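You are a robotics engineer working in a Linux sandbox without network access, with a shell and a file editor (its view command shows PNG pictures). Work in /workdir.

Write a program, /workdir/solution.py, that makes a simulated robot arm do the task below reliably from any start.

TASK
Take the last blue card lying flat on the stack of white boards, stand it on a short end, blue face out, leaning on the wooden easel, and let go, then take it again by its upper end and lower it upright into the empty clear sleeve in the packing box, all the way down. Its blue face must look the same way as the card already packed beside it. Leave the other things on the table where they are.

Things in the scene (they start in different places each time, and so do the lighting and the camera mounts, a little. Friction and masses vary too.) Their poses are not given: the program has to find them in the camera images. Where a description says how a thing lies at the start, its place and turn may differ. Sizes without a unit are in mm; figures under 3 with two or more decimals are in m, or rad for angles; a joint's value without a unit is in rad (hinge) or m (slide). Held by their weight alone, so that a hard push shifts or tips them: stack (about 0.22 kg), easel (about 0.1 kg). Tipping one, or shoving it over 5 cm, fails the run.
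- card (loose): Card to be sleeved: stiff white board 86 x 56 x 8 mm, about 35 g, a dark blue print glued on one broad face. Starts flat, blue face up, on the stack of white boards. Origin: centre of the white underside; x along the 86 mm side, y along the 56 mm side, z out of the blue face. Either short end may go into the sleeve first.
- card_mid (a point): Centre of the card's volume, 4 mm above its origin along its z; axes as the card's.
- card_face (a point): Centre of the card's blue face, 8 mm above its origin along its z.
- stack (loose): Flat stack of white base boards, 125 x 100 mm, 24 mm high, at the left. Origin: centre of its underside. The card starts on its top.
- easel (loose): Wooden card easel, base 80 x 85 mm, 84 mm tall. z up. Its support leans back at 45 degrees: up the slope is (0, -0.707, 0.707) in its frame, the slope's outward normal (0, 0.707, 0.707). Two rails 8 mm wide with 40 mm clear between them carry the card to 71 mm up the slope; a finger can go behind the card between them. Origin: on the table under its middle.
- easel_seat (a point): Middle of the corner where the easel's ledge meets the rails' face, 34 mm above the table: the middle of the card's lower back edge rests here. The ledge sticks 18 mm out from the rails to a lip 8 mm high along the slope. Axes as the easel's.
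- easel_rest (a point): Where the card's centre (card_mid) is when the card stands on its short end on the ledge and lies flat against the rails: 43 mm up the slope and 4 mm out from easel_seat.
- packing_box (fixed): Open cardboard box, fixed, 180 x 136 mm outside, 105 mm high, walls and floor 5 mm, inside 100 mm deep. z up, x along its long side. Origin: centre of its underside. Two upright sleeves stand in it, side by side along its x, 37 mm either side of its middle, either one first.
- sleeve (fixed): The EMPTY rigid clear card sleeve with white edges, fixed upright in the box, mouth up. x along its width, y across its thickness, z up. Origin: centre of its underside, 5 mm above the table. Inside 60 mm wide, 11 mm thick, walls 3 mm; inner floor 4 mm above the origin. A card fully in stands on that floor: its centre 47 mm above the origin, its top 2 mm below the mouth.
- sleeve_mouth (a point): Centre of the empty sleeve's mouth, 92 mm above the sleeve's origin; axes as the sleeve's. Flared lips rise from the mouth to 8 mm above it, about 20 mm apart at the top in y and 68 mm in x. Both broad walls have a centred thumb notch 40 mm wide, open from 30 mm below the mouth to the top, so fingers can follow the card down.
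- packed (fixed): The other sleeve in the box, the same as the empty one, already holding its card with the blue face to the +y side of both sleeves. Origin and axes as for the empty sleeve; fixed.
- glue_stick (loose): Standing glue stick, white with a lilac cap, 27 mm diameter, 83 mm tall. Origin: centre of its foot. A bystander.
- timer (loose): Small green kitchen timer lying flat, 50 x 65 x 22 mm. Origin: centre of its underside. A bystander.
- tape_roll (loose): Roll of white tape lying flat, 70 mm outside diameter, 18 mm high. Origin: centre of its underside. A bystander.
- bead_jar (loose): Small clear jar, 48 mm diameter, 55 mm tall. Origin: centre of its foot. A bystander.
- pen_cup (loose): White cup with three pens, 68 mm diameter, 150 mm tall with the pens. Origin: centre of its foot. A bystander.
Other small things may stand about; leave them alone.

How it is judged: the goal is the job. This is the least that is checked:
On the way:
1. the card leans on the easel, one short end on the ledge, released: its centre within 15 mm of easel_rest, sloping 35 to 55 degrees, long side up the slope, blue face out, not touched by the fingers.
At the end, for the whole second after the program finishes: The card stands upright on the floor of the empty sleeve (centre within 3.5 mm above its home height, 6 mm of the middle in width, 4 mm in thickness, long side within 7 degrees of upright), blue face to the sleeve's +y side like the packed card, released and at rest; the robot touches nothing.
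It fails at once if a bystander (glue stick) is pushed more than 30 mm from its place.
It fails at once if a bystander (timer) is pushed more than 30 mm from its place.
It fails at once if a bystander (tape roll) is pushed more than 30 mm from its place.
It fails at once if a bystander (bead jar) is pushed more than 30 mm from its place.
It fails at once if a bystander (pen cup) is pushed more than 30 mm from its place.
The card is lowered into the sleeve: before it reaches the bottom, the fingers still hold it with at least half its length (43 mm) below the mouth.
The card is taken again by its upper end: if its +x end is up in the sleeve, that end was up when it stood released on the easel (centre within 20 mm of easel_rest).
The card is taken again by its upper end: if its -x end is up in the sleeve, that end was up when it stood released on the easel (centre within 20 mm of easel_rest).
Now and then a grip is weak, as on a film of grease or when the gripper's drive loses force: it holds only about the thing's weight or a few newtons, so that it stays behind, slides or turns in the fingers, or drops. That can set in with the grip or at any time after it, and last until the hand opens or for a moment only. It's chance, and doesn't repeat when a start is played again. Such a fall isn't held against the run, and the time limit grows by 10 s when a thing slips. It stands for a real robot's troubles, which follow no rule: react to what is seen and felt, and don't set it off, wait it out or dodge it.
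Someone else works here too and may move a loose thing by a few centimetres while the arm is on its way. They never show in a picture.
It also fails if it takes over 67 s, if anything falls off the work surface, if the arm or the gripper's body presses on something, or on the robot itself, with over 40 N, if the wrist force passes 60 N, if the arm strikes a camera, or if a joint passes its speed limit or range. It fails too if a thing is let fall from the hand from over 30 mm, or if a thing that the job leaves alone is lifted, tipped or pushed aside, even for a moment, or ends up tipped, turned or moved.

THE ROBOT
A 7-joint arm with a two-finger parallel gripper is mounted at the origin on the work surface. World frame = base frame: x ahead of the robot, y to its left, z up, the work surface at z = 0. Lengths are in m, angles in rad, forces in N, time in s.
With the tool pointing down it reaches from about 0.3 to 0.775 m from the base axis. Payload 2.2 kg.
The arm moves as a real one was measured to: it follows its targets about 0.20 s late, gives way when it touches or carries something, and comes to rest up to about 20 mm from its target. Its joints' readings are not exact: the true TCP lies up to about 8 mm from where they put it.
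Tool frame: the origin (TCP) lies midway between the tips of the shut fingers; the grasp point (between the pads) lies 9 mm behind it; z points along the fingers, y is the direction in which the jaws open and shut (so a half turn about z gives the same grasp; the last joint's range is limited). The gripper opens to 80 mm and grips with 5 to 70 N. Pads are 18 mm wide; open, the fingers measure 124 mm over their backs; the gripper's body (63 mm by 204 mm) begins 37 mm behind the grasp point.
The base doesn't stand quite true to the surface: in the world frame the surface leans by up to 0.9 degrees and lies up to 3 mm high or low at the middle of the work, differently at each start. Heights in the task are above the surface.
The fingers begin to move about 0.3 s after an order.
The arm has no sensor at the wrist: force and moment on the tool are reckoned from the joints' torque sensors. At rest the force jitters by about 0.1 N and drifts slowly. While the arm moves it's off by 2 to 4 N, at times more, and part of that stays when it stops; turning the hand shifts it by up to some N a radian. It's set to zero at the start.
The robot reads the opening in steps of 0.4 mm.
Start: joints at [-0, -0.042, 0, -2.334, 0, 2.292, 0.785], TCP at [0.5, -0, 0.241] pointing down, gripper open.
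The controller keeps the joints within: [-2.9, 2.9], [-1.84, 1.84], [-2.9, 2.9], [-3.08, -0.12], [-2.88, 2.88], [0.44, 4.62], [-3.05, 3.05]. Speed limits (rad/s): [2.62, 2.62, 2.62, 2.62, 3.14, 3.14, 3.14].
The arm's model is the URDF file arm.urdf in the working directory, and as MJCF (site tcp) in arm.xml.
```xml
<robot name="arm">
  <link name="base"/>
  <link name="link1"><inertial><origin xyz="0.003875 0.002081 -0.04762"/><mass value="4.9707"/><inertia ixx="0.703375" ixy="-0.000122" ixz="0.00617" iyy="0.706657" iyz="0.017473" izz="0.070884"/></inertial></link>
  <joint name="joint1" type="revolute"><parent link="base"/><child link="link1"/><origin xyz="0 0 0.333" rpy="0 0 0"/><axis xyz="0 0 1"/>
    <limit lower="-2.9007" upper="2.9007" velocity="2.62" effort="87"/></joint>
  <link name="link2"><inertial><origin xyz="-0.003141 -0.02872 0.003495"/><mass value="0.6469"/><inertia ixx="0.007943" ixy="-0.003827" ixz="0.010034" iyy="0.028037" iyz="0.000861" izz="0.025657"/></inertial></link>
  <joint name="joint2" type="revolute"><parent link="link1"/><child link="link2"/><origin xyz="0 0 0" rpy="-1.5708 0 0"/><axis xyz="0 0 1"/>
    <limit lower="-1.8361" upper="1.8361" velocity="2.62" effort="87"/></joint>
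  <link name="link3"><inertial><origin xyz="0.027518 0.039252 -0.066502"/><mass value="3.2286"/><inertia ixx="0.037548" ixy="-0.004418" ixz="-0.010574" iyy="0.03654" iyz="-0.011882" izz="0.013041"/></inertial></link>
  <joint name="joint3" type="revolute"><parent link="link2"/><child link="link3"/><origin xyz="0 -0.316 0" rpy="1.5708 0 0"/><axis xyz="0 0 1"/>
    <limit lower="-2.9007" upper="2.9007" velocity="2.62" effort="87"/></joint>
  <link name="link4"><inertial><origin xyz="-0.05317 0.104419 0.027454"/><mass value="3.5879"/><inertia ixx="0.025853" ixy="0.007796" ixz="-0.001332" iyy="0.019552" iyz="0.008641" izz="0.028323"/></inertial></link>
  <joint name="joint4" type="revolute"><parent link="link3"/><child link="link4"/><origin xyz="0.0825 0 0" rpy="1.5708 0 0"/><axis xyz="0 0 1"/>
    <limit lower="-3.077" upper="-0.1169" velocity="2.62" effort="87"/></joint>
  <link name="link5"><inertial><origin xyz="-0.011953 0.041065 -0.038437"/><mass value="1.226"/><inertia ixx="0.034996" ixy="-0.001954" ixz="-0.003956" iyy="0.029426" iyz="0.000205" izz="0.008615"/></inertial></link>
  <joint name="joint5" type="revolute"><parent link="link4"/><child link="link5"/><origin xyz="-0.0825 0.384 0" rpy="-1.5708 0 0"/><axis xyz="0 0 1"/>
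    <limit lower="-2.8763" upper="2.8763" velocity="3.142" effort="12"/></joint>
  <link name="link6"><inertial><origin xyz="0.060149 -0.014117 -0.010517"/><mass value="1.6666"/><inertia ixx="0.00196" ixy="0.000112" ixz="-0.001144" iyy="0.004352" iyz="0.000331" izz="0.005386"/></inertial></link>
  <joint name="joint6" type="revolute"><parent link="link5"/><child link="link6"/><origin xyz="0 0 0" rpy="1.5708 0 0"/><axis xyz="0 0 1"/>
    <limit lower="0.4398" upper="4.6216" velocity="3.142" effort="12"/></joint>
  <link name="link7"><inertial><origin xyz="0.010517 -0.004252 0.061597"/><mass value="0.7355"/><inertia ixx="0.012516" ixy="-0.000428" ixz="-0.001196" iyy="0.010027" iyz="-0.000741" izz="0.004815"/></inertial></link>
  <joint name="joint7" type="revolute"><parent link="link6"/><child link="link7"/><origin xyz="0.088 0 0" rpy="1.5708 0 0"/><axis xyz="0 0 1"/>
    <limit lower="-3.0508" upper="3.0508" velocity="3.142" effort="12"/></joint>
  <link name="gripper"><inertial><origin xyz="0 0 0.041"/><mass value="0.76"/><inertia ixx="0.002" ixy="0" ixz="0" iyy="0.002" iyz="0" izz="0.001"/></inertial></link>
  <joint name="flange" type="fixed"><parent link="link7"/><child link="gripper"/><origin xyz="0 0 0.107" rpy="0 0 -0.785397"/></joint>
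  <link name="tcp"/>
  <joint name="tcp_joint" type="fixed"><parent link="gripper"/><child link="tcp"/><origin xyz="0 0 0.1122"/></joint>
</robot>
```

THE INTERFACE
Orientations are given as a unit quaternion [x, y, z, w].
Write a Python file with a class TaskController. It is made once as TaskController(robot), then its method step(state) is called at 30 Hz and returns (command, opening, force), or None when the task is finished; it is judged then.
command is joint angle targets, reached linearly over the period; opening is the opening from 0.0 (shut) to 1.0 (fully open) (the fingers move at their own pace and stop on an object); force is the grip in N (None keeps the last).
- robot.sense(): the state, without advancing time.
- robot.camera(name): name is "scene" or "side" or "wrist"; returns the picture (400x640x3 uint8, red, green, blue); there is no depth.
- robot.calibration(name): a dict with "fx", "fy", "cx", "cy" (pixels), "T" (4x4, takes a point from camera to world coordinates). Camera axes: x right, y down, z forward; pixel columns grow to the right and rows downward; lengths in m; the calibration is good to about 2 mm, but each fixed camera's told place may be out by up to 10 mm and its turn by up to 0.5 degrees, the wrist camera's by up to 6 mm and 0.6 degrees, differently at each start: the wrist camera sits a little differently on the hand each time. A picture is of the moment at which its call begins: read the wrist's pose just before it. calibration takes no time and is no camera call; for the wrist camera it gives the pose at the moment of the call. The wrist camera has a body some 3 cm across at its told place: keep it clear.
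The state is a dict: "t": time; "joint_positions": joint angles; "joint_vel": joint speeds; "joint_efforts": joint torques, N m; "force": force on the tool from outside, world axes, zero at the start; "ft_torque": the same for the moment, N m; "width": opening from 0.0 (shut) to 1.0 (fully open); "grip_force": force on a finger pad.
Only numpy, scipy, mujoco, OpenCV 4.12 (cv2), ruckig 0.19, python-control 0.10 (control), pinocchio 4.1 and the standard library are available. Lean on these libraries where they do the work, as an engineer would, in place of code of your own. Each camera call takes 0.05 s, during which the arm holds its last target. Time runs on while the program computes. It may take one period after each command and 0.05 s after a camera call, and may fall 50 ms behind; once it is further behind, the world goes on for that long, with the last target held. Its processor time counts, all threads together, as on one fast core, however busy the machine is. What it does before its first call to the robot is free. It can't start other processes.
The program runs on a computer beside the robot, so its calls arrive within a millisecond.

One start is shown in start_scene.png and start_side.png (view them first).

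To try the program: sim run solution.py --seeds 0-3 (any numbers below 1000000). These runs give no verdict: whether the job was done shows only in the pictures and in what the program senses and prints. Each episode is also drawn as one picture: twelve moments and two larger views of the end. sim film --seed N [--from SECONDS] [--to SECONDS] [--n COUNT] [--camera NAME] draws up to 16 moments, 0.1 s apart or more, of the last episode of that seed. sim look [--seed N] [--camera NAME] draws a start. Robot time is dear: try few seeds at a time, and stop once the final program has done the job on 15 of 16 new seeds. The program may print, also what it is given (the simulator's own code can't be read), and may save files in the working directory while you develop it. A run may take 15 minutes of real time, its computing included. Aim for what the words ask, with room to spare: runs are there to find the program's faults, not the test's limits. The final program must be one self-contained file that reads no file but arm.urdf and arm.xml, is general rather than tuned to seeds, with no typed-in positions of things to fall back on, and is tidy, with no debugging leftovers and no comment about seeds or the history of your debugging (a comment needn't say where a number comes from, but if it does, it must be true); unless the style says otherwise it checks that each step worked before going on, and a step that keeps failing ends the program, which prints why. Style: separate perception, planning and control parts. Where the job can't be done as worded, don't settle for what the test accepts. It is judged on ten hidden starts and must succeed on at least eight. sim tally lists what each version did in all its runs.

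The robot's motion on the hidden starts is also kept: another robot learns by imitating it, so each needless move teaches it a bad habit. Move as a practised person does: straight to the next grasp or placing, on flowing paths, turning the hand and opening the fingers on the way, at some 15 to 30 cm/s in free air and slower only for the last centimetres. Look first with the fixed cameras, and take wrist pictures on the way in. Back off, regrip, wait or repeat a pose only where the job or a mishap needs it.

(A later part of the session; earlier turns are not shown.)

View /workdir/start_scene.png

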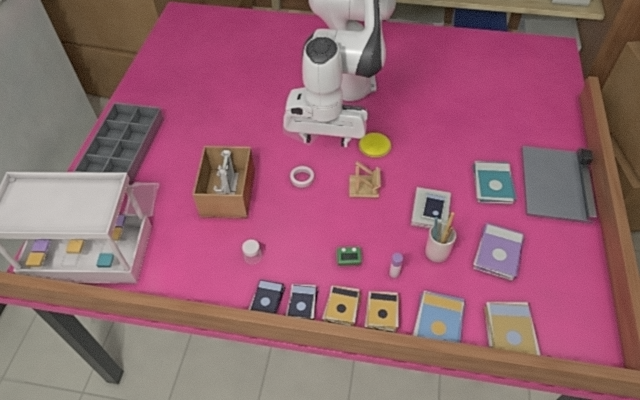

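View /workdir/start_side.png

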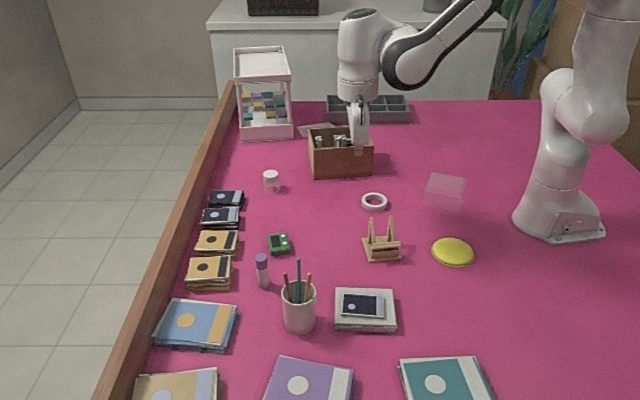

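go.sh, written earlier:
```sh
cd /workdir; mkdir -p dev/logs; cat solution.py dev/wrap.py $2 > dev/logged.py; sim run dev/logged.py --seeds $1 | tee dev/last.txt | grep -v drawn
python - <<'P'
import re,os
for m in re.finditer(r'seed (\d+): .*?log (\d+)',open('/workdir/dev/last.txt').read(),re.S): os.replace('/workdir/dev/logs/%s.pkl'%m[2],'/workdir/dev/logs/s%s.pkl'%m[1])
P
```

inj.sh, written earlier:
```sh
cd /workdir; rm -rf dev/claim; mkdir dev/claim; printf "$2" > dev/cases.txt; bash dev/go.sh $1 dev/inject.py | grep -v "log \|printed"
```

```bash
cd /workdir && wc -l solution.py && sed -n 1,520p solution.py
```

```bash
cd /workdir && sed -n 520,1000p solution.py
```

```bash
cd /workdir && sed -n 1000,1600p solution.py; ls dev; cat dev/wrap.py dev/go.sh dev/inj.sh
```

```text
1147 solution.py
"""Stand a card on an easel, take it again by its upper end and lower it into the empty sleeve.

Perception  fits models of the things to their outlines in the pictures.
Planning    turns the things' poses into poses and ways for the hand.
Control     leads the arm along those ways and makes up for its lag and friction.
Task        strings the steps together and checks each one.

Poses are 4x4 matrices. A twist is a shift followed by a rotation vector, both in world axes.
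"""
import itertools
from collections import Counter, deque
from copy import copy
from functools import cached_property

import cv2
import mujoco
import numpy as np
from numpy.linalg import inv, norm
from scipy.ndimage import median_filter
from scipy.signal import find_peaks

cv2.setNumThreads(1)

MM = 1e-3
DEG = np.pi / 180
X, Y, Z = np.eye(3)


class Failure(Exception):
    """The job cannot be carried on."""


class Mishap(Exception):
    """A step went wrong and may be tried again."""


class Blocked(Mishap):
    """The hand or the card ran into something."""


class Slipped(Mishap):
    """The card is no longer between the fingers."""


class Unseen(Mishap):
    """The wrist camera does not show what the next move needs."""


# ---------------------------------------------------------------------------- geometry

def rotation(vector):
    return cv2.Rodrigues(np.asarray(vector, float))[0]


def pose(position=(0, 0, 0), axes=np.eye(3)):
    T = np.eye(4)
    T[:3, :3], T[:3, 3] = axes, position
    return T


def apply(T, points):
    return points @ T[:3, :3].T + T[:3, 3]


def shifted(T, shift):
    return pose(T[:3, 3] + shift, T[:3, :3])


def twisted(T, twist):
    return pose(T[:3, 3] + twist[:3], rotation(twist[3:]) @ T[:3, :3])


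def twist_between(A, B):
    return np.r_[B[:3, 3] - A[:3, 3], cv2.Rodrigues(B[:3, :3] @ A[:3, :3].T)[0].ravel()]


def block(xs, ys, zs):
    """Corners of a block, given in mm."""
    return np.array(list(itertools.product(xs, ys, zs)), float) * MM


# ---------------------------------------------------------------------------- the things
# A shape is a list of convex parts, each given by its corners.

OPENING = 80 * MM
CARD_LENGTH, CARD_WIDTH, CARD_THICKNESS = 86 * MM, 56 * MM, 8 * MM
STACK_HEIGHT = 24 * MM
SLEEVE_X, SLEEVE_FLOOR, BOX_HEIGHT = 37 * MM, 9 * MM, 105 * MM

CARD = [block((-43, 43), (-28, 28), (0, 8))]
PRINT = [block((-28.6, 41.5), (-26.5, 26.5), (8,))]       # the dark field of the blue face
PALM = [block((-30, 17), (-100, 100), (-50, -46))]
BOX = [block((-90, 90), (-68, 68), (0, 105))]

# The easel's seat in the easel's frame: y up the slope, z out of it.
SEAT = pose((0, 27 * MM, 34 * MM), np.c_[-X, (Z - Y) / 2 ** .5, (Z + Y) / 2 ** .5])
EASEL = [block((-40, 40), (-42.5, 42.5), (0, 5)),                       # base
         block((-34, 34), (22, 34.5), (5, 29)),                         # foot of the ledge
         apply(SEAT, block((-33, 33), (-5, 0), (-6, 18))),              # ledge
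         apply(SEAT, block((-33, 33), (-5, 8), (18, 21))),              # lip
         *(apply(SEAT, block((20 * s, 28 * s), (0, 71), (-6, 0))) for s in (-1, 1)),     # rails
         *(block((20 * s, 28 * s), (-24.5, -17), (5, 73)) for s in (-1, 1))]             # posts
LIP = [apply(SEAT, block((-35, 35), (-7, 11), (17, 22)))]               # with a margin: it hides the card's end


def fingers(width, length=35):
    """The fingers' shape in the tool frame, up to `length` mm behind the tips."""
    def section(side, half, inner, outer, back):
        return block((-half, half), side * (width / MM / 2 + np.array([inner, outer])), (-back,))

    u = (length - 17.5) / 24.6
    parts = []
    for s in (-1, 1):
        parts.append(np.r_[section(s, 7.2, -.25, 14.5, 2.1), section(s, 9.4, .15, 13.6, 17.5)])
        parts.append(np.r_[section(s, 9.4, 7.45, 13.6, 17.5),
                           section(s, 9.4 + .85 * u, 7.45 + 13.5 * u, 13.6 + 16.1 * u, length)])
    return parts


def card_face():
    """Brightness of the blue face at 1 pixel per mm."""
    x, y = np.meshgrid(np.arange(-43, 44), np.arange(-28, 29))
    face = np.ones(x.shape, np.float32)
    face[(abs(x) <= 41) & (abs(y) <= 26)] = 0
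    face[(x >= -41) & (x <= -29) & (abs(y) <= 26)] = .75
    face[np.hypot(x - 22.3, y - 8.3) <= 7.6] = .75
    return face


# ---------------------------------------------------------------------------- perception

ON_TABLE = (.02, .02, .004, .012, .012, .2)     # spread of the pose of a thing that rests level
ASKEW = (.02, .02, .02, .2, .2, .2)             # and of one that has fallen


class View:
    """One picture with its camera, and the colour channels that set the things off."""

    def __init__(self, image, calibration, camera, tool=None, blurred=False):
        self.image, self.camera, self.tool, self.blurred = image, camera, tool, blurred
        self.rgb = cv2.split(cv2.GaussianBlur(image.astype(np.float32), (0, 0), .8))
        self.focal = np.array([calibration["fx"], calibration["fy"]])
        self.centre = np.array([calibration["cx"], calibration["cy"]])
        self.hidden = np.zeros(image.shape[:2], np.uint8)

    def project(self, points):
        local = (points - self.camera[:3, 3]) @ self.camera[:3, :3]
        return local[..., :2] / np.maximum(local[..., 2:], .01) * self.focal + self.centre

    def on_level(self, pixel, height):
        ray = self.camera[:3, :3] @ np.r_[(pixel - self.centre) / self.focal, 1]
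        return self.camera[:3, 3] + ray * (height - self.camera[2, 3]) / ray[2]

    def mask(self, shape, T):
        return fill(np.zeros_like(self.hidden), [self.project(apply(T, part)) for part in shape])

    def rectified(self, channel, T, half, cell):
        """The channel resampled on the xy plane of T, `half` cells each way from its origin."""
        local = inv(self.camera) @ T
        K = np.array([[self.focal[0], 0, self.centre[0]], [0, self.focal[1], self.centre[1]], [0, 0, 1]])
        grid = np.array([[cell, 0, -half * cell], [0, cell, -half * cell], [0, 0, 1]])
        return cv2.warpPerspective(channel, K @ local[:3, [0, 1, 3]] @ grid, (2 * half + 1,) * 2,
                                   flags=cv2.INTER_LINEAR | cv2.WARP_INVERSE_MAP)

    def behind(self, shape, T):
        """This view without what the shape hides."""
        view = copy(self)
        view.hidden = self.hidden | self.mask(shape, T)
        return view

    @cached_property
    def wood(self):
        """High on wood and cardboard; zero on white and on the table, lit or shaded."""
        r, g, b = self.image[::8, ::8].reshape(-1, 3).T.astype(float)
        table = (r > g + 40) & (b > g + 10)
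        share = float(np.median((b - g)[table] / (r - g)[table])) if table.any() else .45
        r, g, b = self.rgb
        return share * r + (1 - share) * g - b

    @cached_property
    def is_wood(self):
        """From 1 on wood and cardboard to -1 on all else."""
        r, g, b = self.rgb
        total = r + g + b + 30
        return np.clip(np.minimum(self.wood / total - .035, (r - g) / total - .015) * 50, -1, 1)


def fill(mask, outlines):
    for pixels in outlines:
        cv2.fillConvexPoly(mask, cv2.convexHull(np.int32(pixels * 8)), 1, shift=3)
    return mask


def sample(image, pixels, normals, offsets, **border):
    """The image at the given offsets along each pixel's normal."""
    at = pixels[:, None] + normals[:, None] * np.asarray(offsets, float)[:, None]
    return cv2.remap(image, np.float32(at), None, cv2.INTER_LINEAR, **border)


def outline(view, shape, T):
    """Visible points of the shape's outline: in the shape's frame, in pixels, and their outward normals."""
    points, normals = [np.zeros((0, 3))], [np.zeros((0, 2))]
    for part in shape:
        pixels = view.project(apply(T, part))
        hull = cv2.convexHull(np.float32(pixels), returnPoints=False).ravel()
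        for a, b in zip(hull, np.roll(hull, -1)):
            edge = pixels[b] - pixels[a]
            length = np.hypot(*edge)
            if length > 6:
                count = min(int(length / 4), 60)
                along = (2 + (np.arange(count) + .5) / count * (length - 4)) / length
                points.append(part[a] + along[:, None] * (part[b] - part[a]))
                normals.append(np.tile([edge[1] / length, -edge[0] / length], (count, 1)))
    points, normals = np.vstack(points), np.vstack(normals)
    pixels = view.project(apply(T, points))
    if len(points):
        seen = ~(sample(view.mask(shape, T), pixels, normals, (2.5, 4), borderValue=1).any(1)
                 | sample(view.hidden, pixels, normals, (-4, 0, 4), borderValue=1).any(1))
        points, pixels, normals = points[seen], pixels[seen], normals[seen]
    return points, pixels, normals


def find_edges(channel, pixels, normals, reach, innermost):
    """Where along each normal the channel falls most steeply, or first falls markedly, and by how much."""
    offsets = np.arange(-reach - 2, reach + 3.)
    profile = sample(channel, pixels, normals, offsets, borderMode=cv2.BORDER_REPLICATE)
    fall = profile[:, :-2] - profile[:, 2:]
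    merit = fall[:, 1:-1] * (1 - .4 * (offsets[2:-2] / reach) ** 2)
    if innermost:
        merit = (fall[:, 1:-1] >= fall[:, 2:]) & (merit >= .3 * merit.max(1, keepdims=True))
    k = merit.argmax(1) + 1
    before, peak, after = (fall[np.arange(len(k)), k + i] for i in (-1, 0, 1))
    between = .5 * (before - after) / np.minimum(before - 2 * peak + after, -1e-6)
    return offsets[k + 1] + np.clip(between, -1, 1), peak


def fit_outline(view, shape, channel, T, prior, spread, reaches, axes=np.eye(3), bloom=0., innermost=False):
    """Pose at which the shape's outline lies on the channel's edges, and the share that does.

    `spread` says how far the pose is expected from `prior`, along and about `axes`.
    `bloom` is the number of pixels by which the outline looks drawn in.
    """
    basis = np.kron(np.eye(2), axes)
    stiffness = basis @ np.diag(np.asarray(spread) ** -2.) @ basis.T
    for reach in reaches:
        points, pixels, normals = outline(view, shape, T)
        if len(points) < 20:
            return T, 0.
        misses, contrast = find_edges(channel, pixels, normals, reach, innermost)
        misses += bloom
        world = apply(T, points)
        local = apply(inv(view.camera), world)
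        slope = normals * view.focal / local[:, 2:]
        push = np.c_[slope, -(slope * local[:, :2]).sum(1) / local[:, 2]] @ view.camera[:3, :3].T
        J = np.c_[push, np.cross(world - T[:3, 3], push)]
        pull, step = stiffness @ twist_between(T, prior), np.zeros(6)
        for scale in np.array([1, .5, .25, .25]) * reach:
            weight = .3 * (contrast > 4) / (1 + ((misses - J @ step) / scale) ** 2) ** 2
            step = np.linalg.solve(J.T @ (weight[:, None] * J) + stiffness, J.T @ (weight * misses) + pull)
        T = twisted(T, step)
    return T, np.mean((abs(misses - J @ step) < 1.3) & (contrast > 4))


def fit_wood(view, shape, T, reaches):
    return fit_outline(view, shape, view.wood, T, levelled(T), ON_TABLE, reaches, bloom=-.45)


def fit_print(view, T, prior, spread, reaches):
    return fit_outline(view, PRINT, -view.rgb[0], T, prior, spread, reaches, T[:3, :3], bloom=.55, innermost=True)


def match_wood(view, shape, T, span, turns, cell):
    """Score and pose of the best match of a wooden shape, slid and turned on the table near T."""
    corners = np.vstack(shape)
    middle = corners.mean(0)
    centre = apply(T, middle)
    scale = view.focal[0] / max(apply(inv(view.camera), centre)[2], .05)
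    step, origin = max(cell * scale, 1), view.project(centre)
    size = int(1.3 * norm(corners - middle, axis=1).max() * scale / step) + 4
    slide = int(span * scale / step) + 1
    patch = cv2.warpAffine(view.is_wood * (1 - view.hidden), np.c_[step * np.eye(2), origin - step * (size + slide)],
                           (2 * (size + slide) + 1,) * 2, flags=cv2.INTER_LINEAR | cv2.WARP_INVERSE_MAP)
    best = -1., T
    for turn in turns:
        trial = pose(centre, rotation(turn * Z) @ T[:3, :3]) @ pose(-middle)
        inside = fill(np.zeros((2 * size + 1,) * 2, np.uint8),
                      [(view.project(apply(trial, part)) - origin) / step + size for part in shape])
        rim = cv2.dilate(inside, np.ones((7, 7), np.uint8)) - inside
        template = np.float32(inside / max(inside.sum(), 1) - rim / max(rim.sum(), 1)) / 2
        _, score, _, at = cv2.minMaxLoc(cv2.matchTemplate(patch, template, cv2.TM_CCORR))
        if score > best[0]:
            best = score, shifted(trial, view.on_level(origin + (np.array(at) - slide) * step, centre[2]) - centre)
    return best


def match_face(view, T, span, turns):
    """Score and pose of the best match of the blue face, slid and turned in its plane near T."""
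    def detail(image, seen):
        return (image - cv2.blur(image * seen, (11, 11)) / np.maximum(cv2.blur(seen, (11, 11)), .01)) * seen

    face = card_face()
    template = detail(cv2.GaussianBlur(face, (0, 0), .8), np.ones_like(face))
    slide = int(span / MM)
    half = 52 + int(1.42 * slide)
    plane = T @ pose(CARD_THICKNESS * Z)
    seen = np.float32(view.rectified(1 - view.hidden, plane, half, MM))
    image = detail(view.rectified(view.rgb[0], plane, half, MM), seen)
    image /= np.sqrt(cv2.blur(image * image, (21, 21)) + 25)
    best = -1., T
    for turn in turns:
        R = rotation(turn * Z)
        corner = np.array([43, 28]) + slide
        patch = cv2.warpAffine(image, np.c_[R[:2, :2], half - R[:2, :2] @ corner], tuple(2 * corner + 1),
                               flags=cv2.INTER_LINEAR | cv2.WARP_INVERSE_MAP)
        scores = cv2.matchTemplate(patch, template, cv2.TM_CCORR) / (norm(template) * template.size ** .5)
        _, score, _, at = cv2.minMaxLoc(scores)
        if score > best[0]:
            best = score, T @ pose(axes=R) @ pose(np.r_[np.array(at) - slide, 0] * MM)
    return best


def best_of(matches):
    return max(matches, key=lambda match: match[0])


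def within_reach(point):
    return (point[..., 0] > 0) & (abs(norm(point[..., :2], axis=-1) - .54) < .25)


def find_wooden(views, shape, turns, name):
    """Search the pictures for a wooden or cardboard shape standing on the table."""
    corners = np.vstack(shape)
    size = norm(np.ptp(corners, axis=0))
    for view in views:
        found = [(0., None)]
        _, _, stats, centres = cv2.connectedComponentsWithStats(np.uint8(view.is_wood > 0))
        for pixel, area in zip(centres[1:], stats[1:, cv2.CC_STAT_AREA]):
            T = pose(view.on_level(pixel, corners[:, 2].mean()) * (1, 1, 0))
            if area > 150 and within_reach(T[:3, 3]) and .35 * view.mask(shape, T).sum() < area:
                for turn in turns:
                    matches = [match_wood(v, shape, T, size / 4, [turn], size / 50) for v in views]
                    found.append((np.mean([score for score, _ in matches]), best_of(matches)[1]))
        score, T = best_of(found)
        if score > .5:
            return T
    raise Failure(f"the {name} is not to be seen")


def find_lying_card(views, heights, least_cover):
    """Search the pictures for broad colourless patches, and those for the blue face at the given heights."""
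    cell, half = 5 * MM, 100
    plane = pose((.5, 0, np.mean(heights)))
    grid = np.stack(np.meshgrid(*[np.arange(-half, half + 1) * cell] * 2), -1) + plane[:2, 3]
    found = [(0., None)]
    for view in views:
        r, g, b = view.rgb
        plain = np.float32((abs(r - g) < .15 * r + 5) & (abs(g - b) < .3 * b)) * (1 - view.hidden)
        cover = cv2.GaussianBlur(view.rectified(plain, plane, half, cell), (0, 0), .03 / cell) * within_reach(grid)
        for _ in range(3):
            at = np.unravel_index(cover.argmax(), cover.shape)
            if cover[at] < least_cover:
                break
            cover[norm(grid - grid[at], axis=-1) < .08] = 0
            for height in heights:
                _, T = match_face(view, pose(np.r_[grid[at], height]), .035, np.arange(0, 360, 8) * DEG)
                found.append(match_face(view, T, 3 * MM, np.arange(-4, 5, 2) * DEG))
    return best_of(found)


def colours_at(view, T, points):
    """The colours at the given points of a thing, or None if they are hidden."""
    pixels = view.project(apply(T, points))
    if sample(view.hidden, pixels, 0 * pixels, [0], borderValue=1).mean() > .2:
        return None
    return np.hstack([sample(channel, pixels, 0 * pixels, [0]) for channel in view.rgb])


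def top_edge(view, box, side):
    """Colour where the white top edge of a card in the box's -x or +x sleeve would be; None if hidden."""
    colours = colours_at(view, box, block(side * SLEEVE_X / MM + np.arange(-14, 15, 2), (0,), (95,)))
    return None if colours is None else np.median(colours, axis=0) + 1


def colour_steps(view, a, b):
    """Rows and sizes of the sharp changes of colour down the line through two pixels."""
    rows = np.arange(view.image.shape[0] - 25.)
    pixels = np.c_[a[0] + (rows - a[1]) * (b[0] - a[0]) / (b[1] - a[1]), rows]
    across = np.tile([1., 0], (len(rows), 1))
    slope = np.gradient([sample(channel, pixels, across, range(-4, 5)).mean(1) for channel in view.rgb], axis=1)
    sharpness = norm(slope - median_filter(slope, (1, 13)), axis=0)
    peaks, _ = find_peaks(sharpness, height=2.2, distance=6)
    return peaks, sharpness[peaks]


def levelled(T):
    """T with its z axis made vertical."""
    up = np.sign(T[2, 2])
    return pose(T[:3, 3], rotation(np.arctan2(T[1, 0], T[0, 0]) * Z) * (1, up, up))


def share_in_view(view, shape, T):
    points = apply(T, np.vstack([(part[:, None] + part[None]).reshape(-1, 3) / 2 for part in shape]))
    return 1 - sample(view.hidden, view.project(points), np.zeros((len(points), 2)), [0], borderValue=1).mean()


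class Eyes:
    """Takes the pictures and keeps the latest estimates of the things' poses."""

    def __init__(self, robot, kinematics):
        self.robot, self.kinematics = robot, kinematics
        self.mount = None       # the wrist camera in the tool frame
        self.card = None        # the card in the world while it is loose
        self.held = None        # the card in the tool frame while it is held
        self.easel = self.box = None
        self.seen_on_easel = False
        self.sighting = None    # the held card's corners in the last picture, and where the hand was
        self.emptiness = 0.     # evidence that the box's +x sleeve is the empty one
        self.blue_side = 0      # the side of the box, -1 or 1 along its y, that the packed card faces; 0 until seen

    def fixed_view(self, name):
        calibration = self.robot.calibration(name)
        return View(self.robot.camera(name), calibration, np.array(calibration["T"]))

    def wrist_view(self):
        state, calibration = self.robot.sense(), self.robot.calibration("wrist")
        image = self.robot.camera("wrist")
        tool, width = self.kinematics.tool(state["joint_positions"]), state["width"] * OPENING
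        if self.mount is None:
            self.mount = self.measure_mount(View(image, calibration, inv(tool) @ calibration["T"]), width)
        speed = norm(self.kinematics.jacobian(tool[:3, 3])[:3] @ state["joint_vel"])
        view = View(image, calibration, tool @ self.mount, tool, blurred=speed > .17)
        return view.behind(fingers(width, 46) + PALM, tool)

    @staticmethod
    def measure_mount(view, width):
        """Where the wrist camera really sits, from where it sees the fingers."""
        view.hidden[-18:] = 1
        r, g, _ = view.rgb
        T, quality = fit_outline(view, fingers(width), g - 1.3 * r, pose(), pose(),
                                 [.004] * 3 + [.005] * 3, (24, 12, 6, 3))
        if quality < .5:
            raise Failure("the wrist camera does not see the fingers where they should be")
        return inv(T) @ view.camera

    def survey(self):
        scene, side, wrist = views = self.fixed_view("scene"), self.fixed_view("side"), self.wrist_view()
        score, self.card = find_lying_card(views, [STACK_HEIGHT], .6)
        if score < .25:
            raise Failure("the card is not to be seen on the stack")
        self.find_easel(views)
        self.see_easel(wrist)
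        box = find_wooden([scene], BOX, np.arange(-90, 90, 10) * DEG, "box")
        self.box = fit_wood(scene, BOX, box, (6, 3))[0]
        self.emptiness = np.log(top_edge(scene, self.box, -1)[2] / top_edge(scene, self.box, 1)[2])

    def find_easel(self, views):
        self.easel = find_wooden(views, EASEL, np.arange(0, 360, 15) * DEG, "easel")

    def let_go(self, tool):
        if self.held is not None:
            self.card, self.held = tool @ self.held, None

    def turn_box_frame(self):
        """Name the box's axes the other way round."""
        self.box = self.box @ pose(axes=rotation(np.pi * Z))
        self.emptiness, self.blue_side = -self.emptiness, -self.blue_side

    @property
    def slot(self):
        """The empty sleeve's side of the box, -1 or 1."""
        return 1 if self.emptiness > 0 else -1

    def see_sleeves(self, view):
        """From beside the box, weigh which sleeve is empty and see whether the packed card shows its print."""
        camera = apply(inv(self.box), view.camera[:3, 3])
        edges = [top_edge(view, self.box, side) for side in (-1, 1)]
        if any(edge is None for edge in edges) or not .25 < abs(camera[1]) / (camera[2] - BOX_HEIGHT) < 1.3:
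            return
        self.emptiness += np.log(edges[0][2] / edges[1][2])
        near = int(np.sign(camera[1]))
        notch = block(-self.slot * SLEEVE_X / MM + np.arange(-14, 15, 2), (4 * near,), range(71, 91, 2))
        colours = colours_at(view, self.box, notch)
        if colours is not None and not self.blue_side:
            darkest, lightest = np.percentile(colours[:, 2], (15, 85))
            self.note = darkest, lightest, edges[0][2], edges[1][2]
            if darkest < max(.75 * lightest, .4 * max(edge[2] for edge in edges)):
                self.blue_side = near

    def see_card_in_sleeve(self, view):
        """From beside the sleeve: is there white at its mouth, rather than the cardboard behind?"""
        edge = top_edge(view, self.box, self.slot) if self.see_box(view) else None
        camera = apply(inv(self.box), view.camera[:3, 3])
        self.note = edge
        return edge is not None and abs(camera[1]) > .35 * (camera[2] - BOX_HEIGHT) and edge[2] > .8 * edge[0]

    def see_easel(self, view):
        if share_in_view(view, EASEL, self.easel) < .15:
            return False
        found, quality = fit_wood(view, EASEL, self.easel, (8, 4, 3))
        if quality < .8:
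            _, moved = match_wood(view, EASEL, self.easel, .045, np.arange(-16, 17, 8) * DEG, 2 * MM)
            moved, moved_quality = fit_wood(view, EASEL, moved, (8, 4, 3))
            if moved_quality > quality + .08:
                found, quality = moved, moved_quality
        self.note = quality
        if quality > .62:
            self.easel = found
        return quality > .62

    def see_box(self, view):
        if share_in_view(view, BOX, self.box) < .15:
            return False
        found, quality = fit_wood(view, BOX, self.box, (24, 10, 4, 3))
        self.note = quality
        if quality > .7:
            self.box = found
        return quality > .7

    def see_lying_card(self, view):
        """Follow the card by its blue face, trying it both ways round."""
```

```text
        """Follow the card by its blue face, trying it both ways round."""
        if share_in_view(view, PRINT, self.card) < .6:
            return False
        either_way = self.card, self.card @ pose((13 * MM, 0, 0), rotation(np.pi * Z))
        score, T = best_of([match_face(view, T, 6 * MM, np.array([-3, 0, 3]) * DEG) for T in either_way])
        if score < .55:
            score, T = best_of([match_face(view, T, 45 * MM, np.arange(-20, 21, 4) * DEG) for T in either_way])
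        prior, spread = (levelled(T), ON_TABLE) if T[2, 2] > np.cos(4 * DEG) else (T, ASKEW)
        if view.blurred:        # blur shrinks the print, so its size says nothing of its height
            spread = np.minimum(spread, (1, 1, .3 * MM, .01, .01, 1))
        found, quality = fit_print(view, T, prior, spread, (4, 3, 2))
        self.note = score, quality
        seen = score > .3 and quality > .7
        if seen:
            self.card = found
        return seen

    def see_card_on_easel(self, view):
        """Follow the easel with the card on it; the blue face tells where on the ledge the card stands."""
        on_easel = inv(self.easel) @ self.card
        if not self.see_easel(view.behind(CARD, self.card)):
            return False
        self.card = T = self.easel @ on_easel
        sight = view.camera[:3, 3] - T[:3, 3]
        if sight @ T[:3, 2] > .6 * norm(sight):
            view = view.behind(LIP, self.easel)
            score, start = match_face(view, T, 14 * MM, np.array([-3, 0, 3]) * DEG)
            found, quality = fit_print(view, start, start, (.002, .005, .002, .01, .01, .05), (4, 3, 2))
            self.note = score, quality
            if score > .3 and quality > .7:
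                shift = apply(inv(T), found[:3, 3])
                self.card = found if max(abs(shift[[0, 2]])) > 6 * MM else T @ pose(shift * Y)
                self.seen_on_easel = True
        return self.seen_on_easel

    def see_card_held_flat(self, view):
        """Measure the card between the fingers, which may have let it slide or swivel."""
        T, spread = view.tool @ self.held, (.005, .002, .002, .02, .1, .02)
        if abs(apply(inv(self.easel @ SEAT) @ T, CARD[0])[:, 1:]).max(1).min() < 20 * MM:
            return True         # the lip is about to hide the card's end, so the last measure stands
        found, quality = fit_print(view, T, T, spread, (5, 3, 2))
        if quality < .8:
            pads = view.tool @ pose(-4 * MM * Z)
            swivels = [pads @ pose(axes=rotation(angle * DEG * Y)) @ inv(pads) for angle in range(-48, 49, 8)]
            _, T = best_of([match_face(view, swivel @ T, 8 * MM, [0]) for swivel in swivels])
            found, quality = fit_print(view, T, T, spread, (8, 4, 2))
        self.note = quality
        if quality >= .8:
            self.held = inv(view.tool) @ found
        return quality >= .8

    def see_card_held_by_end(self, view):
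        """Measure how the card, seen edge on, has slid or swivelled, from its two corners nearest the camera."""
        corners = apply(self.held, block((-43, 43), (-28, 28), (4,)))
        lower, upper = (max(end, key=lambda corner: corner[0]) for end in sorted(corners.reshape(2, 2, 3),
                                                                                 key=lambda end: -end[:, 2].sum()))
        corners, pads = np.array([lower, upper]), -9 * MM * Z
        slides, angles = np.arange(-18, 18.1, .5) * MM, np.arange(-25, 25.1, .5) * DEG
        swivels = np.array([rotation(angle * Y) for angle in angles])
        moved = (corners - pads + slides[:, None, None, None] * Z) @ swivels.transpose(0, 2, 1) + pads
        rows = view.project(apply(view.tool, moved))[..., 1]
        expected = view.project(apply(view.tool, corners))

        # The card's side is smooth, so its corners are two steps with no marked one between them.
        steps, sizes = colour_steps(view, *expected)
        pairs = [steps[[a, b]] for a, b in itertools.combinations(range(len(steps)), 2)
                 if steps[b] - steps[a] > 35 and (sizes[a + 1:b] < .6 * min(sizes[a], sizes[b])).all()]
        pairs = [pair for pair in pairs if norm(rows - pair, axis=-1).min() < 2]
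        before, self.sighting = self.sighting, None
        self.note = 0
        if not pairs:
            return False
        pair = min(pairs, key=lambda pair: norm(pair - expected[:, 1]))
        self.sighting = pair, view.tool[:2, 3]
        # A large change counts once it shows against two different backgrounds.
        repeated = before is not None and (abs(before[0] - pair) <= (2, 4)).all() and norm(before[1] - view.tool[:2, 3]) > .01
        i, j = np.unravel_index(norm(rows - pair, axis=-1).argmin(), rows.shape[:2])
        self.note = pair, expected[:, 1], slides[i] / MM, angles[j] / DEG
        if (abs(pair - expected[:, 1]) <= (4, 8)).all():
            return True
        if repeated:
            self.held = pose(pads, swivels[j]) @ pose(slides[i] * Z - pads) @ self.held
        return repeated

    def find_card_again(self):
        """Look for the card from above. Returns where it is: "sleeve", "easel", "lying" or None."""
        view = self.wrist_view()
        self.see_easel(view)
        rests = [resting_card(self.easel, end) for end in (-1, 1)]
        easel_score, on_easel = best_of([match_face(view, T, 14 * MM, np.arange(-8, 9, 4) * DEG) for T in rests])
        score, T = find_lying_card([view], [0, STACK_HEIGHT], .35)
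        self.note = easel_score, score
        if easel_score > max(score, .4):
            self.card = on_easel
            return "easel"
        if T is not None:
            tilts = [T @ pose(axes=rotation((x * DEG, y * DEG, 0))) for x in (-20, 0, 20) for y in (-20, 0, 20)]
            score, T = best_of([match_face(view, tilt, 8 * MM, np.arange(-6, 7, 3) * DEG) for tilt in tilts])
            T, quality = fit_print(view, T, T, ASKEW, (8, 4, 2))
            if score > .35 and quality > .7:
                self.card = T
                return "lying"
        return "sleeve" if self.see_card_in_sleeve(view) else None


# ---------------------------------------------------------------------------- planning
# A way is a list of legs: (pose of the tool at the leg's end, speed).

FAST, NEAR, SLOW = .27, .13, .06
LEAN = 20 * DEG             # of the hand over the flat card: keeps the camera back and the hand high at the easel
TIP_HEIGHT = 5.3 * MM       # of the leaning tool above the flat card's underside
SLEEVE_OPENING = 24 * MM
GRIP_DEPTH = 19 * MM        # of the fingertips below the card's upper end


def between(A, B, shift, turn):
    return twisted(A, twist_between(A, B) * np.repeat([shift, turn], 3))


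def at_height(T, height):
    return shifted(T, (height - T[2, 3]) * Z)


def camera_end(card):
    """Direction of the lying card's end that is the easier one for the wrist to have the camera over."""
    return card[:3, 0] * np.sign(card[:3, 0] @ (X + Y))


def flat_grip(card, heading):
    """The tool in the card's frame, jaws across the width, camera over the end that points along `heading`."""
    end = X * np.sign(card[:3, 0] @ heading)
    x, z = np.cos(LEAN) * end + np.sin(LEAN) * Z, np.sin(LEAN) * end - np.cos(LEAN) * Z
    return pose(TIP_HEIGHT * Z, np.c_[x, np.cross(z, x), z])


def end_grip(card):
    """The tool in the leaning card's frame, jaws across the thickness, camera away from the robot."""
    up = X * np.sign(card[2, 0])
    x = Y * np.sign(card[:2, 1] @ card[:2, 3])
    return pose(up * (CARD_LENGTH / 2 - GRIP_DEPTH) + CARD_THICKNESS / 2 * Z, np.c_[x, np.cross(x, up), -up])


def raised(card, angle):
    """The leaning card swung towards upright about its lower edge."""
    up = np.sign(card[2, 0])
    edge = pose((-up * CARD_LENGTH / 2, 0, CARD_THICKNESS / 2))
    return card @ edge @ pose(axes=rotation(-up * angle * Y)) @ inv(edge)


def pinched(held):
    """The card's pose in the tool frame once the pads have squared and centred its faces."""
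    z = Y * np.sign(held[1, 2])
    x = held[:3, 0] * (1, 0, 1) / norm(held[::2, 0])
    return pose(held[:3, 3] * (1, 0, 1) - z * CARD_THICKNESS / 2, np.c_[x, np.cross(z, x), z])


def swing_needed(card, box):
    """How far the closing fingers must swing the leaning card up for the hand to stay off the box."""
    hand = block((-25, 0, 25), (-102, 102), range(-150, -45, 13))       # with the stretch it comes in by
    for angle in np.arange(0, 21, 4) * DEG:
        local = apply(inv(box) @ raised(card, angle) @ end_grip(card), hand)
        outside = np.maximum(BOX[0].min(0) - local, local - BOX[0].max(0)).clip(0)
        if norm(outside, axis=1).min() > .012:
            break
    return angle


def resting_card(easel, lower_end):
    """The card's pose at rest on the easel, blue face out, standing on its +x (1) or -x (-1) end."""
    x = -Y * lower_end
    return easel @ SEAT @ pose(CARD_LENGTH / 2 * Y, np.c_[x, np.cross(Z, x), Z])


def sleeved_card(box, slot, lower_end):
    """The card's pose on the sleeve's floor, blue face to the box's +y side, standing on the given end."""
    x = -Z * lower_end
    middle = (slot * SLEEVE_X, 0, SLEEVE_FLOOR + CARD_LENGTH / 2)
    return box @ pose(middle, np.c_[x, np.cross(Y, x), Y]) @ pose(-CARD_THICKNESS / 2 * Z)


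def off_easel(T, easel, up, out):
    """T shifted up the easel's slope and out of it, in mm."""
    return shifted(T, (easel @ SEAT)[:3, :3] @ (0, up * MM, out * MM))


def way_to_flat_card(start, goal):
    crest = between(start, goal, .8, .9)
    return [(at_height(crest, min(start[2, 3], goal[2, 3] + .09)), FAST),
            (shifted(goal, .03 * Z), NEAR * 1.4), (shifted(goal, .006 * Z), SLOW * 1.2), (goal, SLOW * .6)]


def way_to_easel(start, goal, easel):
    above = off_easel(goal, easel, 32, 30)
    return [(shifted(start, .045 * Z), NEAR * 1.4),
            (at_height(between(start, above, .45, .5), above[2, 3] + .015), FAST), (above, FAST),
            (off_easel(goal, easel, 20, 7), NEAR), (off_easel(goal, easel, 1.5, 1.5), SLOW)]


def way_to_upper_end(start, goal, easel):
    clear = shifted(start, -.025 * start[:3, 2])
    behind = off_easel(goal @ pose(-.044 * Z), easel, 0, 6)
    crest = off_easel(between(clear, behind, .6, .65), easel, 8, 18)
    return [(clear, NEAR), (crest, FAST), (behind, FAST), (goal @ pose(-.032 * Z), NEAR), (goal, SLOW * 1.3)]


def way_into_sleeve(goal, up):
    above = shifted(goal, (BOX_HEIGHT - SLEEVE_FLOOR + .02) * up)
    return [(above, FAST), (shifted(above, -.035 * up), SLOW), (shifted(goal, .012 * up), NEAR),
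            (shifted(goal, -2 * MM * up), SLOW * .7)]


def way_off_easel(start, above, easel):
    clear = off_easel(start, easel, 20, 9)
    return [(clear, NEAR), (at_height(between(clear, above, .12, .5), above[2, 3] - .02), FAST),
            (at_height(between(clear, above, .5, 1), above[2, 3] + .012), FAST)]


def aside(T, box):
    """T moved across the sleeves, towards the middle of the table."""
    return shifted(T, -.065 * box[:3, 1] * np.sign(box[1, 1] * box[1, 3]))


def way_out_of_box(start, box):
    return [(shifted(start, .045 * Z), NEAR * 1.4), (aside(shifted(start, .07 * Z), box), FAST)]


def way_about_turn(start, last_joint):
    """Half a turn about the vertical, the way the last joint has room for."""
    return [(twisted(start, np.r_[0, 0, 0, np.copysign(angle, last_joint) * Z]), FAST) for angle in (np.pi / 2, np.pi)]


def ways_to_lookouts(start, spot, box):
    """Ways to poses from which the wrist camera looks down round the spot, then on the box and beyond."""
    def lookout(point):
        return pose((*point[:2], .24), rotation(np.arctan2(point[1], point[0]) / 2 * Z) * (1, -1, -1))

    beside_box = aside(aside(box, box), box)[:3, 3]
    first = beside_box if norm(spot[:2] - box[:2, 3]) < .15 else spot
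    rise = at_height(start @ pose(-.02 * Z), max(start[2, 3] + .03, .16))
    others = [point for point in (beside_box, (spot + beside_box) / 2 + .2 * Y) if norm((point - first)[:2]) > .05]
    return [[(rise, FAST), (lookout(first), FAST)]] + [[(lookout(point), FAST)] for point in others]


# ---------------------------------------------------------------------------- control

class Kinematics:
    def __init__(self):
        self.model = mujoco.MjModel.from_xml_path("arm.xml")
        self.data = mujoco.MjData(self.model)
        self.low, self.high = self.model.jnt_range.T + [[.06], [-.06]]

    def tool(self, q):
        self.data.qpos[:] = q
        mujoco.mj_kinematics(self.model, self.data)
        site = self.data.site("tcp")
        return pose(site.xpos, site.xmat.reshape(3, 3))

    def jacobian(self, point):
        """Of a point on the gripper, at the joint angles last given to `tool`."""
        mujoco.mj_comPos(self.model, self.data)
        J = np.zeros((6, 7))
        mujoco.mj_jac(self.model, self.data, J[:3], J[3:], point, self.model.body("gripper").id)
        return J

    def flange_dynamics(self, q):
        """The flange's Jacobian and the mass matrix."""
        self.tool(q)
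        J, M = self.jacobian(self.data.body("gripper").xpos), np.zeros((7, 7))
        mujoco.mj_forward(self.model, self.data)
        for column, unit in zip(M, np.eye(7)):
            mujoco.mj_mulM(self.model, self.data, column, unit)
        return J, M

    def solve(self, target, q):
        """Joint angles near q for a nearby pose; the elbow drifts back upright as the arm moves."""
        start = q
        for i in range(3):
            T = self.tool(q)
            J = self.jacobian(T[:3, 3])
            inverse = J.T @ inv(J @ J.T + 1e-5 * np.eye(6))
            q = q + inverse @ twist_between(T, target)
            if i == 0:
                crowding = np.maximum(q - self.high + .4, 0) - np.maximum(self.low + .4 - q, 0)
                wish = -(5 * crowding + q * np.eye(7)[2]) * norm(q - start)
                q = q + wish - inverse @ (J @ wish)
            q = np.clip(q, self.low, self.high)
        return q


class Arm:
    """Leads a point along the legs of a way, smooths its joint path and makes the arm follow that."""

    TICK = 1 / 60
    SMOOTHING = 24          # ticks
    LEAD = 6                # ticks by which a command must be early
    TURN_RATE, JOINT_RATE = 1.5, 1.7

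    # The arm's own impedance and friction, fitted to a recorded motion.
    JOINT_STIFFNESS = np.diag([37.6, 31.1, 45.4, 27.4, 32.1, 25.4, 8.2])
    JOINT_DAMPING = np.diag([5.0, 6.6, 5.6, 6.7, 3.2, 2.4, 1.1])
    FLANGE_STIFFNESS = np.diag(np.repeat([387, 13.7], 3))
    FLANGE_DAMPING = np.diag(np.repeat([37, 2.0], 3))
    FRICTION = np.array([.78, 1.11, .72, .85, .75, .63, .32])
    SAG = 3.2               # N of the hand's weight that the arm does not carry by itself

    GAIN, CREEP, CATCH_UP = .5, .009, 5.

    def __init__(self, kinematics, q):
        self.kinematics = kinematics
        self.window = np.hanning(self.SMOOTHING + 2)[1:-1]
        self.window /= self.window.sum()
        self.restart(q)

    def restart(self, q):
        """Drop the motion under way and rest at q."""
        self.lead_pose = self.kinematics.tool(q)
        self.leads = deque([np.array(q)] * self.SMOOTHING, self.SMOOTHING)
        self.references = deque([np.array(q)] * (self.LEAD + 1), self.LEAD + 1)

    def advance(self, way, leg, ticks):
        """Move on along the way from the given leg; returns the leg reached."""
        for _ in range(ticks):
            q = self.leads[-1]
            if leg < len(way):
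                goal, speed = way[leg]
                twist = twist_between(self.lead_pose, goal)
                share = self.TICK / max(norm(twist[:3]) / speed, norm(twist[3:]) / self.TURN_RATE, self.TICK)
                step = self.kinematics.solve(twisted(self.lead_pose, twist * share), q) - q
                slowing = min(1, self.JOINT_RATE * self.TICK / max(abs(step).max(), 1e-9))
                q = q + step * slowing
                self.lead_pose = twisted(self.lead_pose, twist * share * slowing)
                if norm(twist_between(self.kinematics.tool(q), self.lead_pose)) > .03:
                    raise Failure("the arm cannot reach the pose it needs")
                leg += share * slowing == 1
            self.leads.append(q)
            self.references.append(self.window @ self.leads)
        return leg

    def expected(self):
        """Where the tool should be now."""
        return self.kinematics.tool(self.references[0])

    def speed(self):
        """How fast the tool should be moving now."""
        return norm(self.kinematics.tool(self.references[1])[:3, 3] - self.expected()[:3, 3]) / self.TICK

    def command(self, q, pause=0.):
        """The joint targets, given the joints' readings and any pause in the commands that will follow."""
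        before, last, now = (self.references[i] for i in (-3, -2, -1))
        acceleration = (now - 2 * last + before) / self.TICK ** 2
        velocity = (now - last) / self.TICK + acceleration * self.TICK / 2
        error = self.references[0] - q
        J, M = self.kinematics.flange_dynamics(now)
        torque = (M @ acceleration + (self.JOINT_DAMPING + J.T @ self.FLANGE_DAMPING @ J) @ velocity
                  + self.FRICTION * np.tanh((velocity + self.CATCH_UP * error) / self.CREEP) + self.SAG * J[2])
        stretch = np.linalg.solve(self.JOINT_STIFFNESS + J.T @ self.FLANGE_STIFFNESS @ J, torque)
        target = now + velocity * pause / 2 + stretch + self.GAIN * error
        return np.clip(target, *self.kinematics.model.jnt_range.T)


# ---------------------------------------------------------------------------- task

class TaskController:
    GRIP_FORCE = 25.
    LOOK_EVERY = 8          # periods
    TRIES = 3

    def __init__(self, robot):
        self.robot = robot
        self.kinematics = Kinematics()
        self.eyes = Eyes(robot, self.kinematics)
        self.arm = self.state = self.goal = self.leg = None
        self.opening = OPENING
        self.ticks = 2
        self.job = self.run()

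    def step(self, state):
        self.state = state
        try:
            return next(self.job, None)
        except Failure as failure:
            print(f"Stopped at {state['t']:.1f} s: {failure}.")
            return None

    def run(self):
        self.arm = Arm(self.kinematics, self.state["joint_positions"])
        self.eyes.survey()
        step, mishaps = self.take_lying_card, Counter()
        while step:
            try:
                step = yield from step()
            except Mishap as mishap:
                print(f"At {self.state['t']:.1f} s: {mishap}.")
                mishaps[step] += 1
                if mishaps[step] == self.TRIES:
                    raise Failure(f"'{step.__name__.replace('_', ' ')}' went wrong {self.TRIES} times")
                if self.eyes.held is None:
                    step = self.look_for_card
        print(f"Done at {self.state['t']:.1f} s: the card is in the sleeve.")

    # The steps. Each returns the one that follows it.

    def take_lying_card(self):
        eyes, start = self.eyes, self.arm.lead_pose
        heading = camera_end(eyes.card)

        def see(view):
            eyes.see_easel(view)
            return eyes.see_lying_card(view)

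        self.opening = OPENING
        yield from self.follow(lambda: way_to_flat_card(start, eyes.card @ flat_grip(eyes.card, heading)),
                               see, careful=2)
        yield from self.close(CARD_WIDTH)
        eyes.held = inv(self.tool) @ eyes.card
        return self.stand_on_easel

    def stand_on_easel(self):
        eyes, start = self.eyes, self.arm.lead_pose
        end = np.sign(eyes.held[0, 0])

        def plan():
            return way_to_easel(start, resting_card(eyes.easel, end) @ inv(eyes.held), eyes.easel)

        def see(view):
            held = eyes.see_card_held_flat(view)
            return eyes.see_easel(view.behind(CARD, view.tool @ eyes.held)) and held

        yield from self.follow(plan, see, careful=2)
        yield from self.release(72 * MM)
        eyes.card = resting_card(eyes.easel, end)
        return self.take_by_upper_end

    def take_by_upper_end(self):
        eyes, start = self.eyes, self.arm.lead_pose
        swing, grip = swing_needed(eyes.card, eyes.box), end_grip(eyes.card)
        eyes.seen_on_easel = False

        def plan():
            return way_to_upper_end(start, raised(eyes.card, swing) @ grip, eyes.easel)

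        def see(view):
            if self.leg > 0:
                self.opening = min(36 * MM + 2 * CARD_LENGTH * np.sin(swing), OPENING)
            return eyes.see_card_on_easel(view)

        yield from self.follow(plan, see, careful=1)
        yield from self.close(CARD_THICKNESS)
        eyes.held = pinched(inv(self.tool) @ raised(eyes.card, swing))
        return self.lower_into_sleeve

    def lower_into_sleeve(self):
        eyes, start = self.eyes, self.arm.lead_pose
        end = np.sign(eyes.held[2, 0])
        at_easel = norm(start[:2, 3] - eyes.easel[:2, 3]) < .1

        def from_home(card):
            return card[:3, 3] - sleeved_card(eyes.box, eyes.slot, end)[:3, 3]

        def plan():
            way = way_into_sleeve(sleeved_card(eyes.box, eyes.slot, end) @ inv(eyes.held), eyes.box[:3, 2])
            above = way[0][0]
            if at_easel:
                return way_off_easel(start, above, eyes.easel) + way
            if start[2, 3] < above[2, 3] - .01:     # back out, and show the card against the box's floor
                return [(at_height(start, above[2, 3]), NEAR), (aside(above, eyes.box), SLOW)] + way
            return way

        def see(view):
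            card = view.tool @ eyes.held
            if self.leg > 0 and norm(from_home(card)[:2]) > .015 and (at_easel or from_home(card)[2] > .1):
                eyes.see_card_held_by_end(view)
            view = view.behind(CARD, view.tool @ eyes.held)
            if not eyes.see_box(view):
                return False
            eyes.see_sleeves(view)
            return eyes.blue_side > 0

        try:
            yield from self.follow(plan, see, careful=3)
        except Unseen:
```

```text
        except Unseen:
            if eyes.blue_side > 0:
                raise
            return self.face_like_packed_card
        except Blocked:         # a card that has slid down in the fingers meets the floor early
            if from_home(self.tool @ eyes.held)[2] > GRIP_DEPTH:
                raise
        except Slipped:         # once well inside, the card drops home
            if from_home(eyes.card)[2] > CARD_LENGTH / 2 - GRIP_DEPTH:
                raise
        yield from self.release(SLEEVE_OPENING)
        way = way_out_of_box(self.arm.lead_pose, eyes.box)
        yield from self.follow(lambda: way)
        if not eyes.see_card_in_sleeve(eyes.wrist_view()):
            raise Mishap("the card is not to be seen in the sleeve")

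    def face_like_packed_card(self):
        eyes, above = self.eyes, self.arm.lead_pose
        for side in (1, -1):
            if not eyes.blue_side:
                yield from self.follow(lambda: [(shifted(above, side * .11 * eyes.box[:3, 1]), FAST)])
                view = eyes.wrist_view()
                eyes.see_sleeves(view.behind(CARD, view.tool @ eyes.held))
        if not eyes.blue_side:
            raise Failure("the packed card shows its blue face on neither side")
        if eyes.blue_side < 0:
            eyes.turn_box_frame()
            way = way_about_turn(above, self.state["joint_positions"][6])
            yield from self.follow(lambda: way)
        return self.lower_into_sleeve

    def take_from_sleeve(self):
        """The card fell in from above: take it by its upper end, to lower it as it should be."""
        eyes = self.eyes
        end = -np.sign(eyes.card[2, 0])

        def card():
            return sleeved_card(eyes.box, eyes.slot, end)

        def plan():
            goal = card() @ end_grip(card())
            return [(goal @ pose(-.06 * Z), FAST), (goal @ pose(-.04 * Z), NEAR), (goal, SLOW)]

        self.opening = SLEEVE_OPENING
        yield from self.follow(plan, eyes.see_box, careful=1)
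        yield from self.close(CARD_THICKNESS)
        eyes.held = pinched(inv(self.tool) @ card())
        return self.lower_into_sleeve

    def look_for_card(self):
        eyes = self.eyes
        self.opening = min(max(self.width + 16 * MM, SLEEVE_OPENING), OPENING)
        for way in ways_to_lookouts(self.arm.lead_pose, eyes.card[:3, 3], eyes.box):
            yield from self.follow(lambda: way)
            place = eyes.find_card_again()
            if place:
                return {"lying": self.take_lying_card, "easel": self.take_by_upper_end,
                        "sleeve": self.take_from_sleeve}[place]
        raise Failure("the card lies nowhere with its blue face up, so it cannot be taken again")

    # What the steps are made of.

    @property
    def tool(self):
        return self.kinematics.tool(self.state["joint_positions"])

    @property
    def width(self):
        return self.state["width"] * OPENING

    def act(self, then_look=False):
        """Command one period; returns a wrist picture taken after it, if asked for."""
        command = self.arm.command(self.state["joint_positions"], .05 * then_look)
        yield command, self.opening / OPENING, self.GRIP_FORCE
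        self.ticks = 5 if then_look else 2
        if then_look:
            view = self.eyes.wrist_view()
            self.state = self.robot.sense()
            return view

    def follow(self, plan, see=None, careful=0):
        """Go along the way that `plan` gives, planning it again after each picture.

        `see` takes a picture and tells whether the target was found in it. The last `careful` legs
        are begun only with the target in sight, and are broken off if something is in the way.
        """
        way, self.leg = plan(), 0
        gate = len(way) - careful
        last_seen, waiting, holding = -np.inf, 0, self.width
        forces = deque(maxlen=6)
        for count in itertools.count():
            now = self.state["t"]
            barred = careful and self.leg <= gate and now - last_seen > .7
            self.leg = self.arm.advance(way[:gate] if barred else way, self.leg, self.ticks)
            self.goal, expected = way[-1][0], self.arm.expected()
            waiting = waiting + 1 if barred and self.leg == gate else 0
            if waiting > 30:
                raise Unseen("the target is out of sight")
            if self.eyes.held is not None and self.width < holding - 4 * MM:
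                self.eyes.let_go(self.tool)
                if careful and self.leg >= gate:
                    self.stop()
                raise Slipped("the card slipped from the fingers")
            forces.append(self.state["force"])
            pushed = norm(forces[-1] - forces[0]) > 10 or norm(self.tool[:3, 3] - expected[:3, 3]) > 6 * MM
            if careful and self.leg >= gate and pushed and self.arm.speed() < NEAR * 1.1:
                short = norm(self.tool[:3, 3] - self.goal[:3, 3])
                self.stop()
                if short < 3 * MM:
                    return
                raise Blocked("something is in the way")
            if self.leg == len(way) and norm(twist_between(expected, self.goal) * np.repeat([1, .05], 3)) < 1.5 * MM:
                self.ticks = 0
                return
            view = yield from self.act(then_look=see is not None and count % self.LOOK_EVERY == 3)
            if view is not None:
                if see(view):
                    last_seen = now
                new = plan()
                if norm(new[-1][0][:3, 3] - self.goal[:3, 3]) > 6 * MM:
                    way, self.leg = new, min(self.leg, gate - 1)
                elif self.leg < len(way):
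                    way = new

    def stop(self):
        self.arm.restart(self.state["joint_positions"])
        self.goal = self.tool

    def wait(self, done, limit):
        """Stay at the last goal until `done`; tells whether that came within `limit` seconds."""
        end = self.state["t"] + limit
        while not done() and self.state["t"] < end:
            self.arm.advance([(self.goal, SLOW)], 0, self.ticks)
            yield from self.act()
        return done()

    def close(self, size):
        self.opening = 0.
        yield from self.wait(lambda: self.state["grip_force"] > self.GRIP_FORCE / 2 and self.width < size + 2 * MM,
                             .6 + (self.width - size) / .08)
        if abs(self.width - size) > 3 * MM:
            raise Mishap("the fingers missed the card")

    def release(self, opening):
        width, self.opening = self.width, opening
        self.eyes.let_go(self.tool)
        if not (yield from self.wait(lambda: self.width > width + 4 * MM, 2)):
            raise Failure("the fingers do not open")
a.png
b.png
b1.py
c.png
c1.py
cases.txt
claim
core.py
d.png
d0
d1
e1.py
e2.py
ends.py
f1.py
f2.py
go.sh
grab.py
id.py
id2.py
id3.py
inj.sh
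inject.py
last.txt
logged.py
logs
p.npy
plant.py
show.py
starts.pkl
sum.py
survey.py
t1.py
t2.py
t3.py
top.py
tr.py
u.py
v.png
wrap.py
z.py
z2.py
z3.py
z4.py
z5.py
z6.py
z7.py
z8.py

# ---- development logging
import pickle, os, time as _time
_TC=TaskController; _LOG={'steps':[],'views':[],'calls':[]}
def _f(T): return None if T is None else np.r_[T[:3,3]*1000,np.degrees(cv2.Rodrigues(T[:3,:3].copy())[0].ravel())].round(1).tolist()
_wv=Eyes.wrist_view; _fv=Eyes.fixed_view
def _rec(s,v):
    _LOG['views'].append(dict(t=s.robot.sense()['t'],image=v.image,camera=v.camera,tool=getattr(v,'tool',None),hidden=v.hidden.copy(),focal=v.focal,centre=v.centre)); return v
Eyes.wrist_view=lambda s:_rec(s,_wv(s)); Eyes.fixed_view=lambda s,n:_rec(s,_fv(s,n))
def _w(n):
    f=getattr(Eyes,n)
    def g(s,*a,**k):
        s.note=None; b={k:getattr(s,k) for k in('card','held','easel','box','emptiness','blue_side')}; t=_time.process_time(); r=f(s,*a,**k)
        _LOG['calls'].append(dict(n=n,v=len(_LOG['views'])-1,r=r,note=s.note,dt=_time.process_time()-t,before=b,**{k:getattr(s,k) for k in b})); return r
    setattr(Eyes,n,g)
for _n in list(vars(Eyes)):
    if (_n.startswith('see_') or _n in('zzz','find_card_again')) and _n not in('see_face','see_wooden'): _w(_n)
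class TaskController(_TC):
    def step(s,st):
        try: c=_TC.step(s,st)
        except Exception:
            import traceback; print(traceback.format_exc()); c=None
        _LOG['steps'].append((st,c,s.arm.references[0].copy()))
        if c is None or st['t']>60:
            v=_LOG['views'][0]; k='%d'%(abs(v['camera'][0,3])*1e7%1e5); print('log',k)
            pickle.dump(_LOG,open('/workdir/dev/logs/%s.pkl'%k,'wb')); return None
        return c
cd /workdir; mkdir -p dev/logs; cat solution.py dev/wrap.py $2 > dev/logged.py; sim run dev/logged.py --seeds $1 | tee dev/last.txt | grep -v drawn
python - <<'P'
import re,os
for m in re.finditer(r'seed (\d+): .*?log (\d+)',open('/workdir/dev/last.txt').read(),re.S): os.replace('/workdir/dev/logs/%s.pkl'%m[2],'/workdir/dev/logs/s%s.pkl'%m[1])
P
cd /workdir; rm -rf dev/claim; mkdir dev/claim; printf "$2" > dev/cases.txt; bash dev/go.sh $1 dev/inject.py | grep -v "log \|printed"
```

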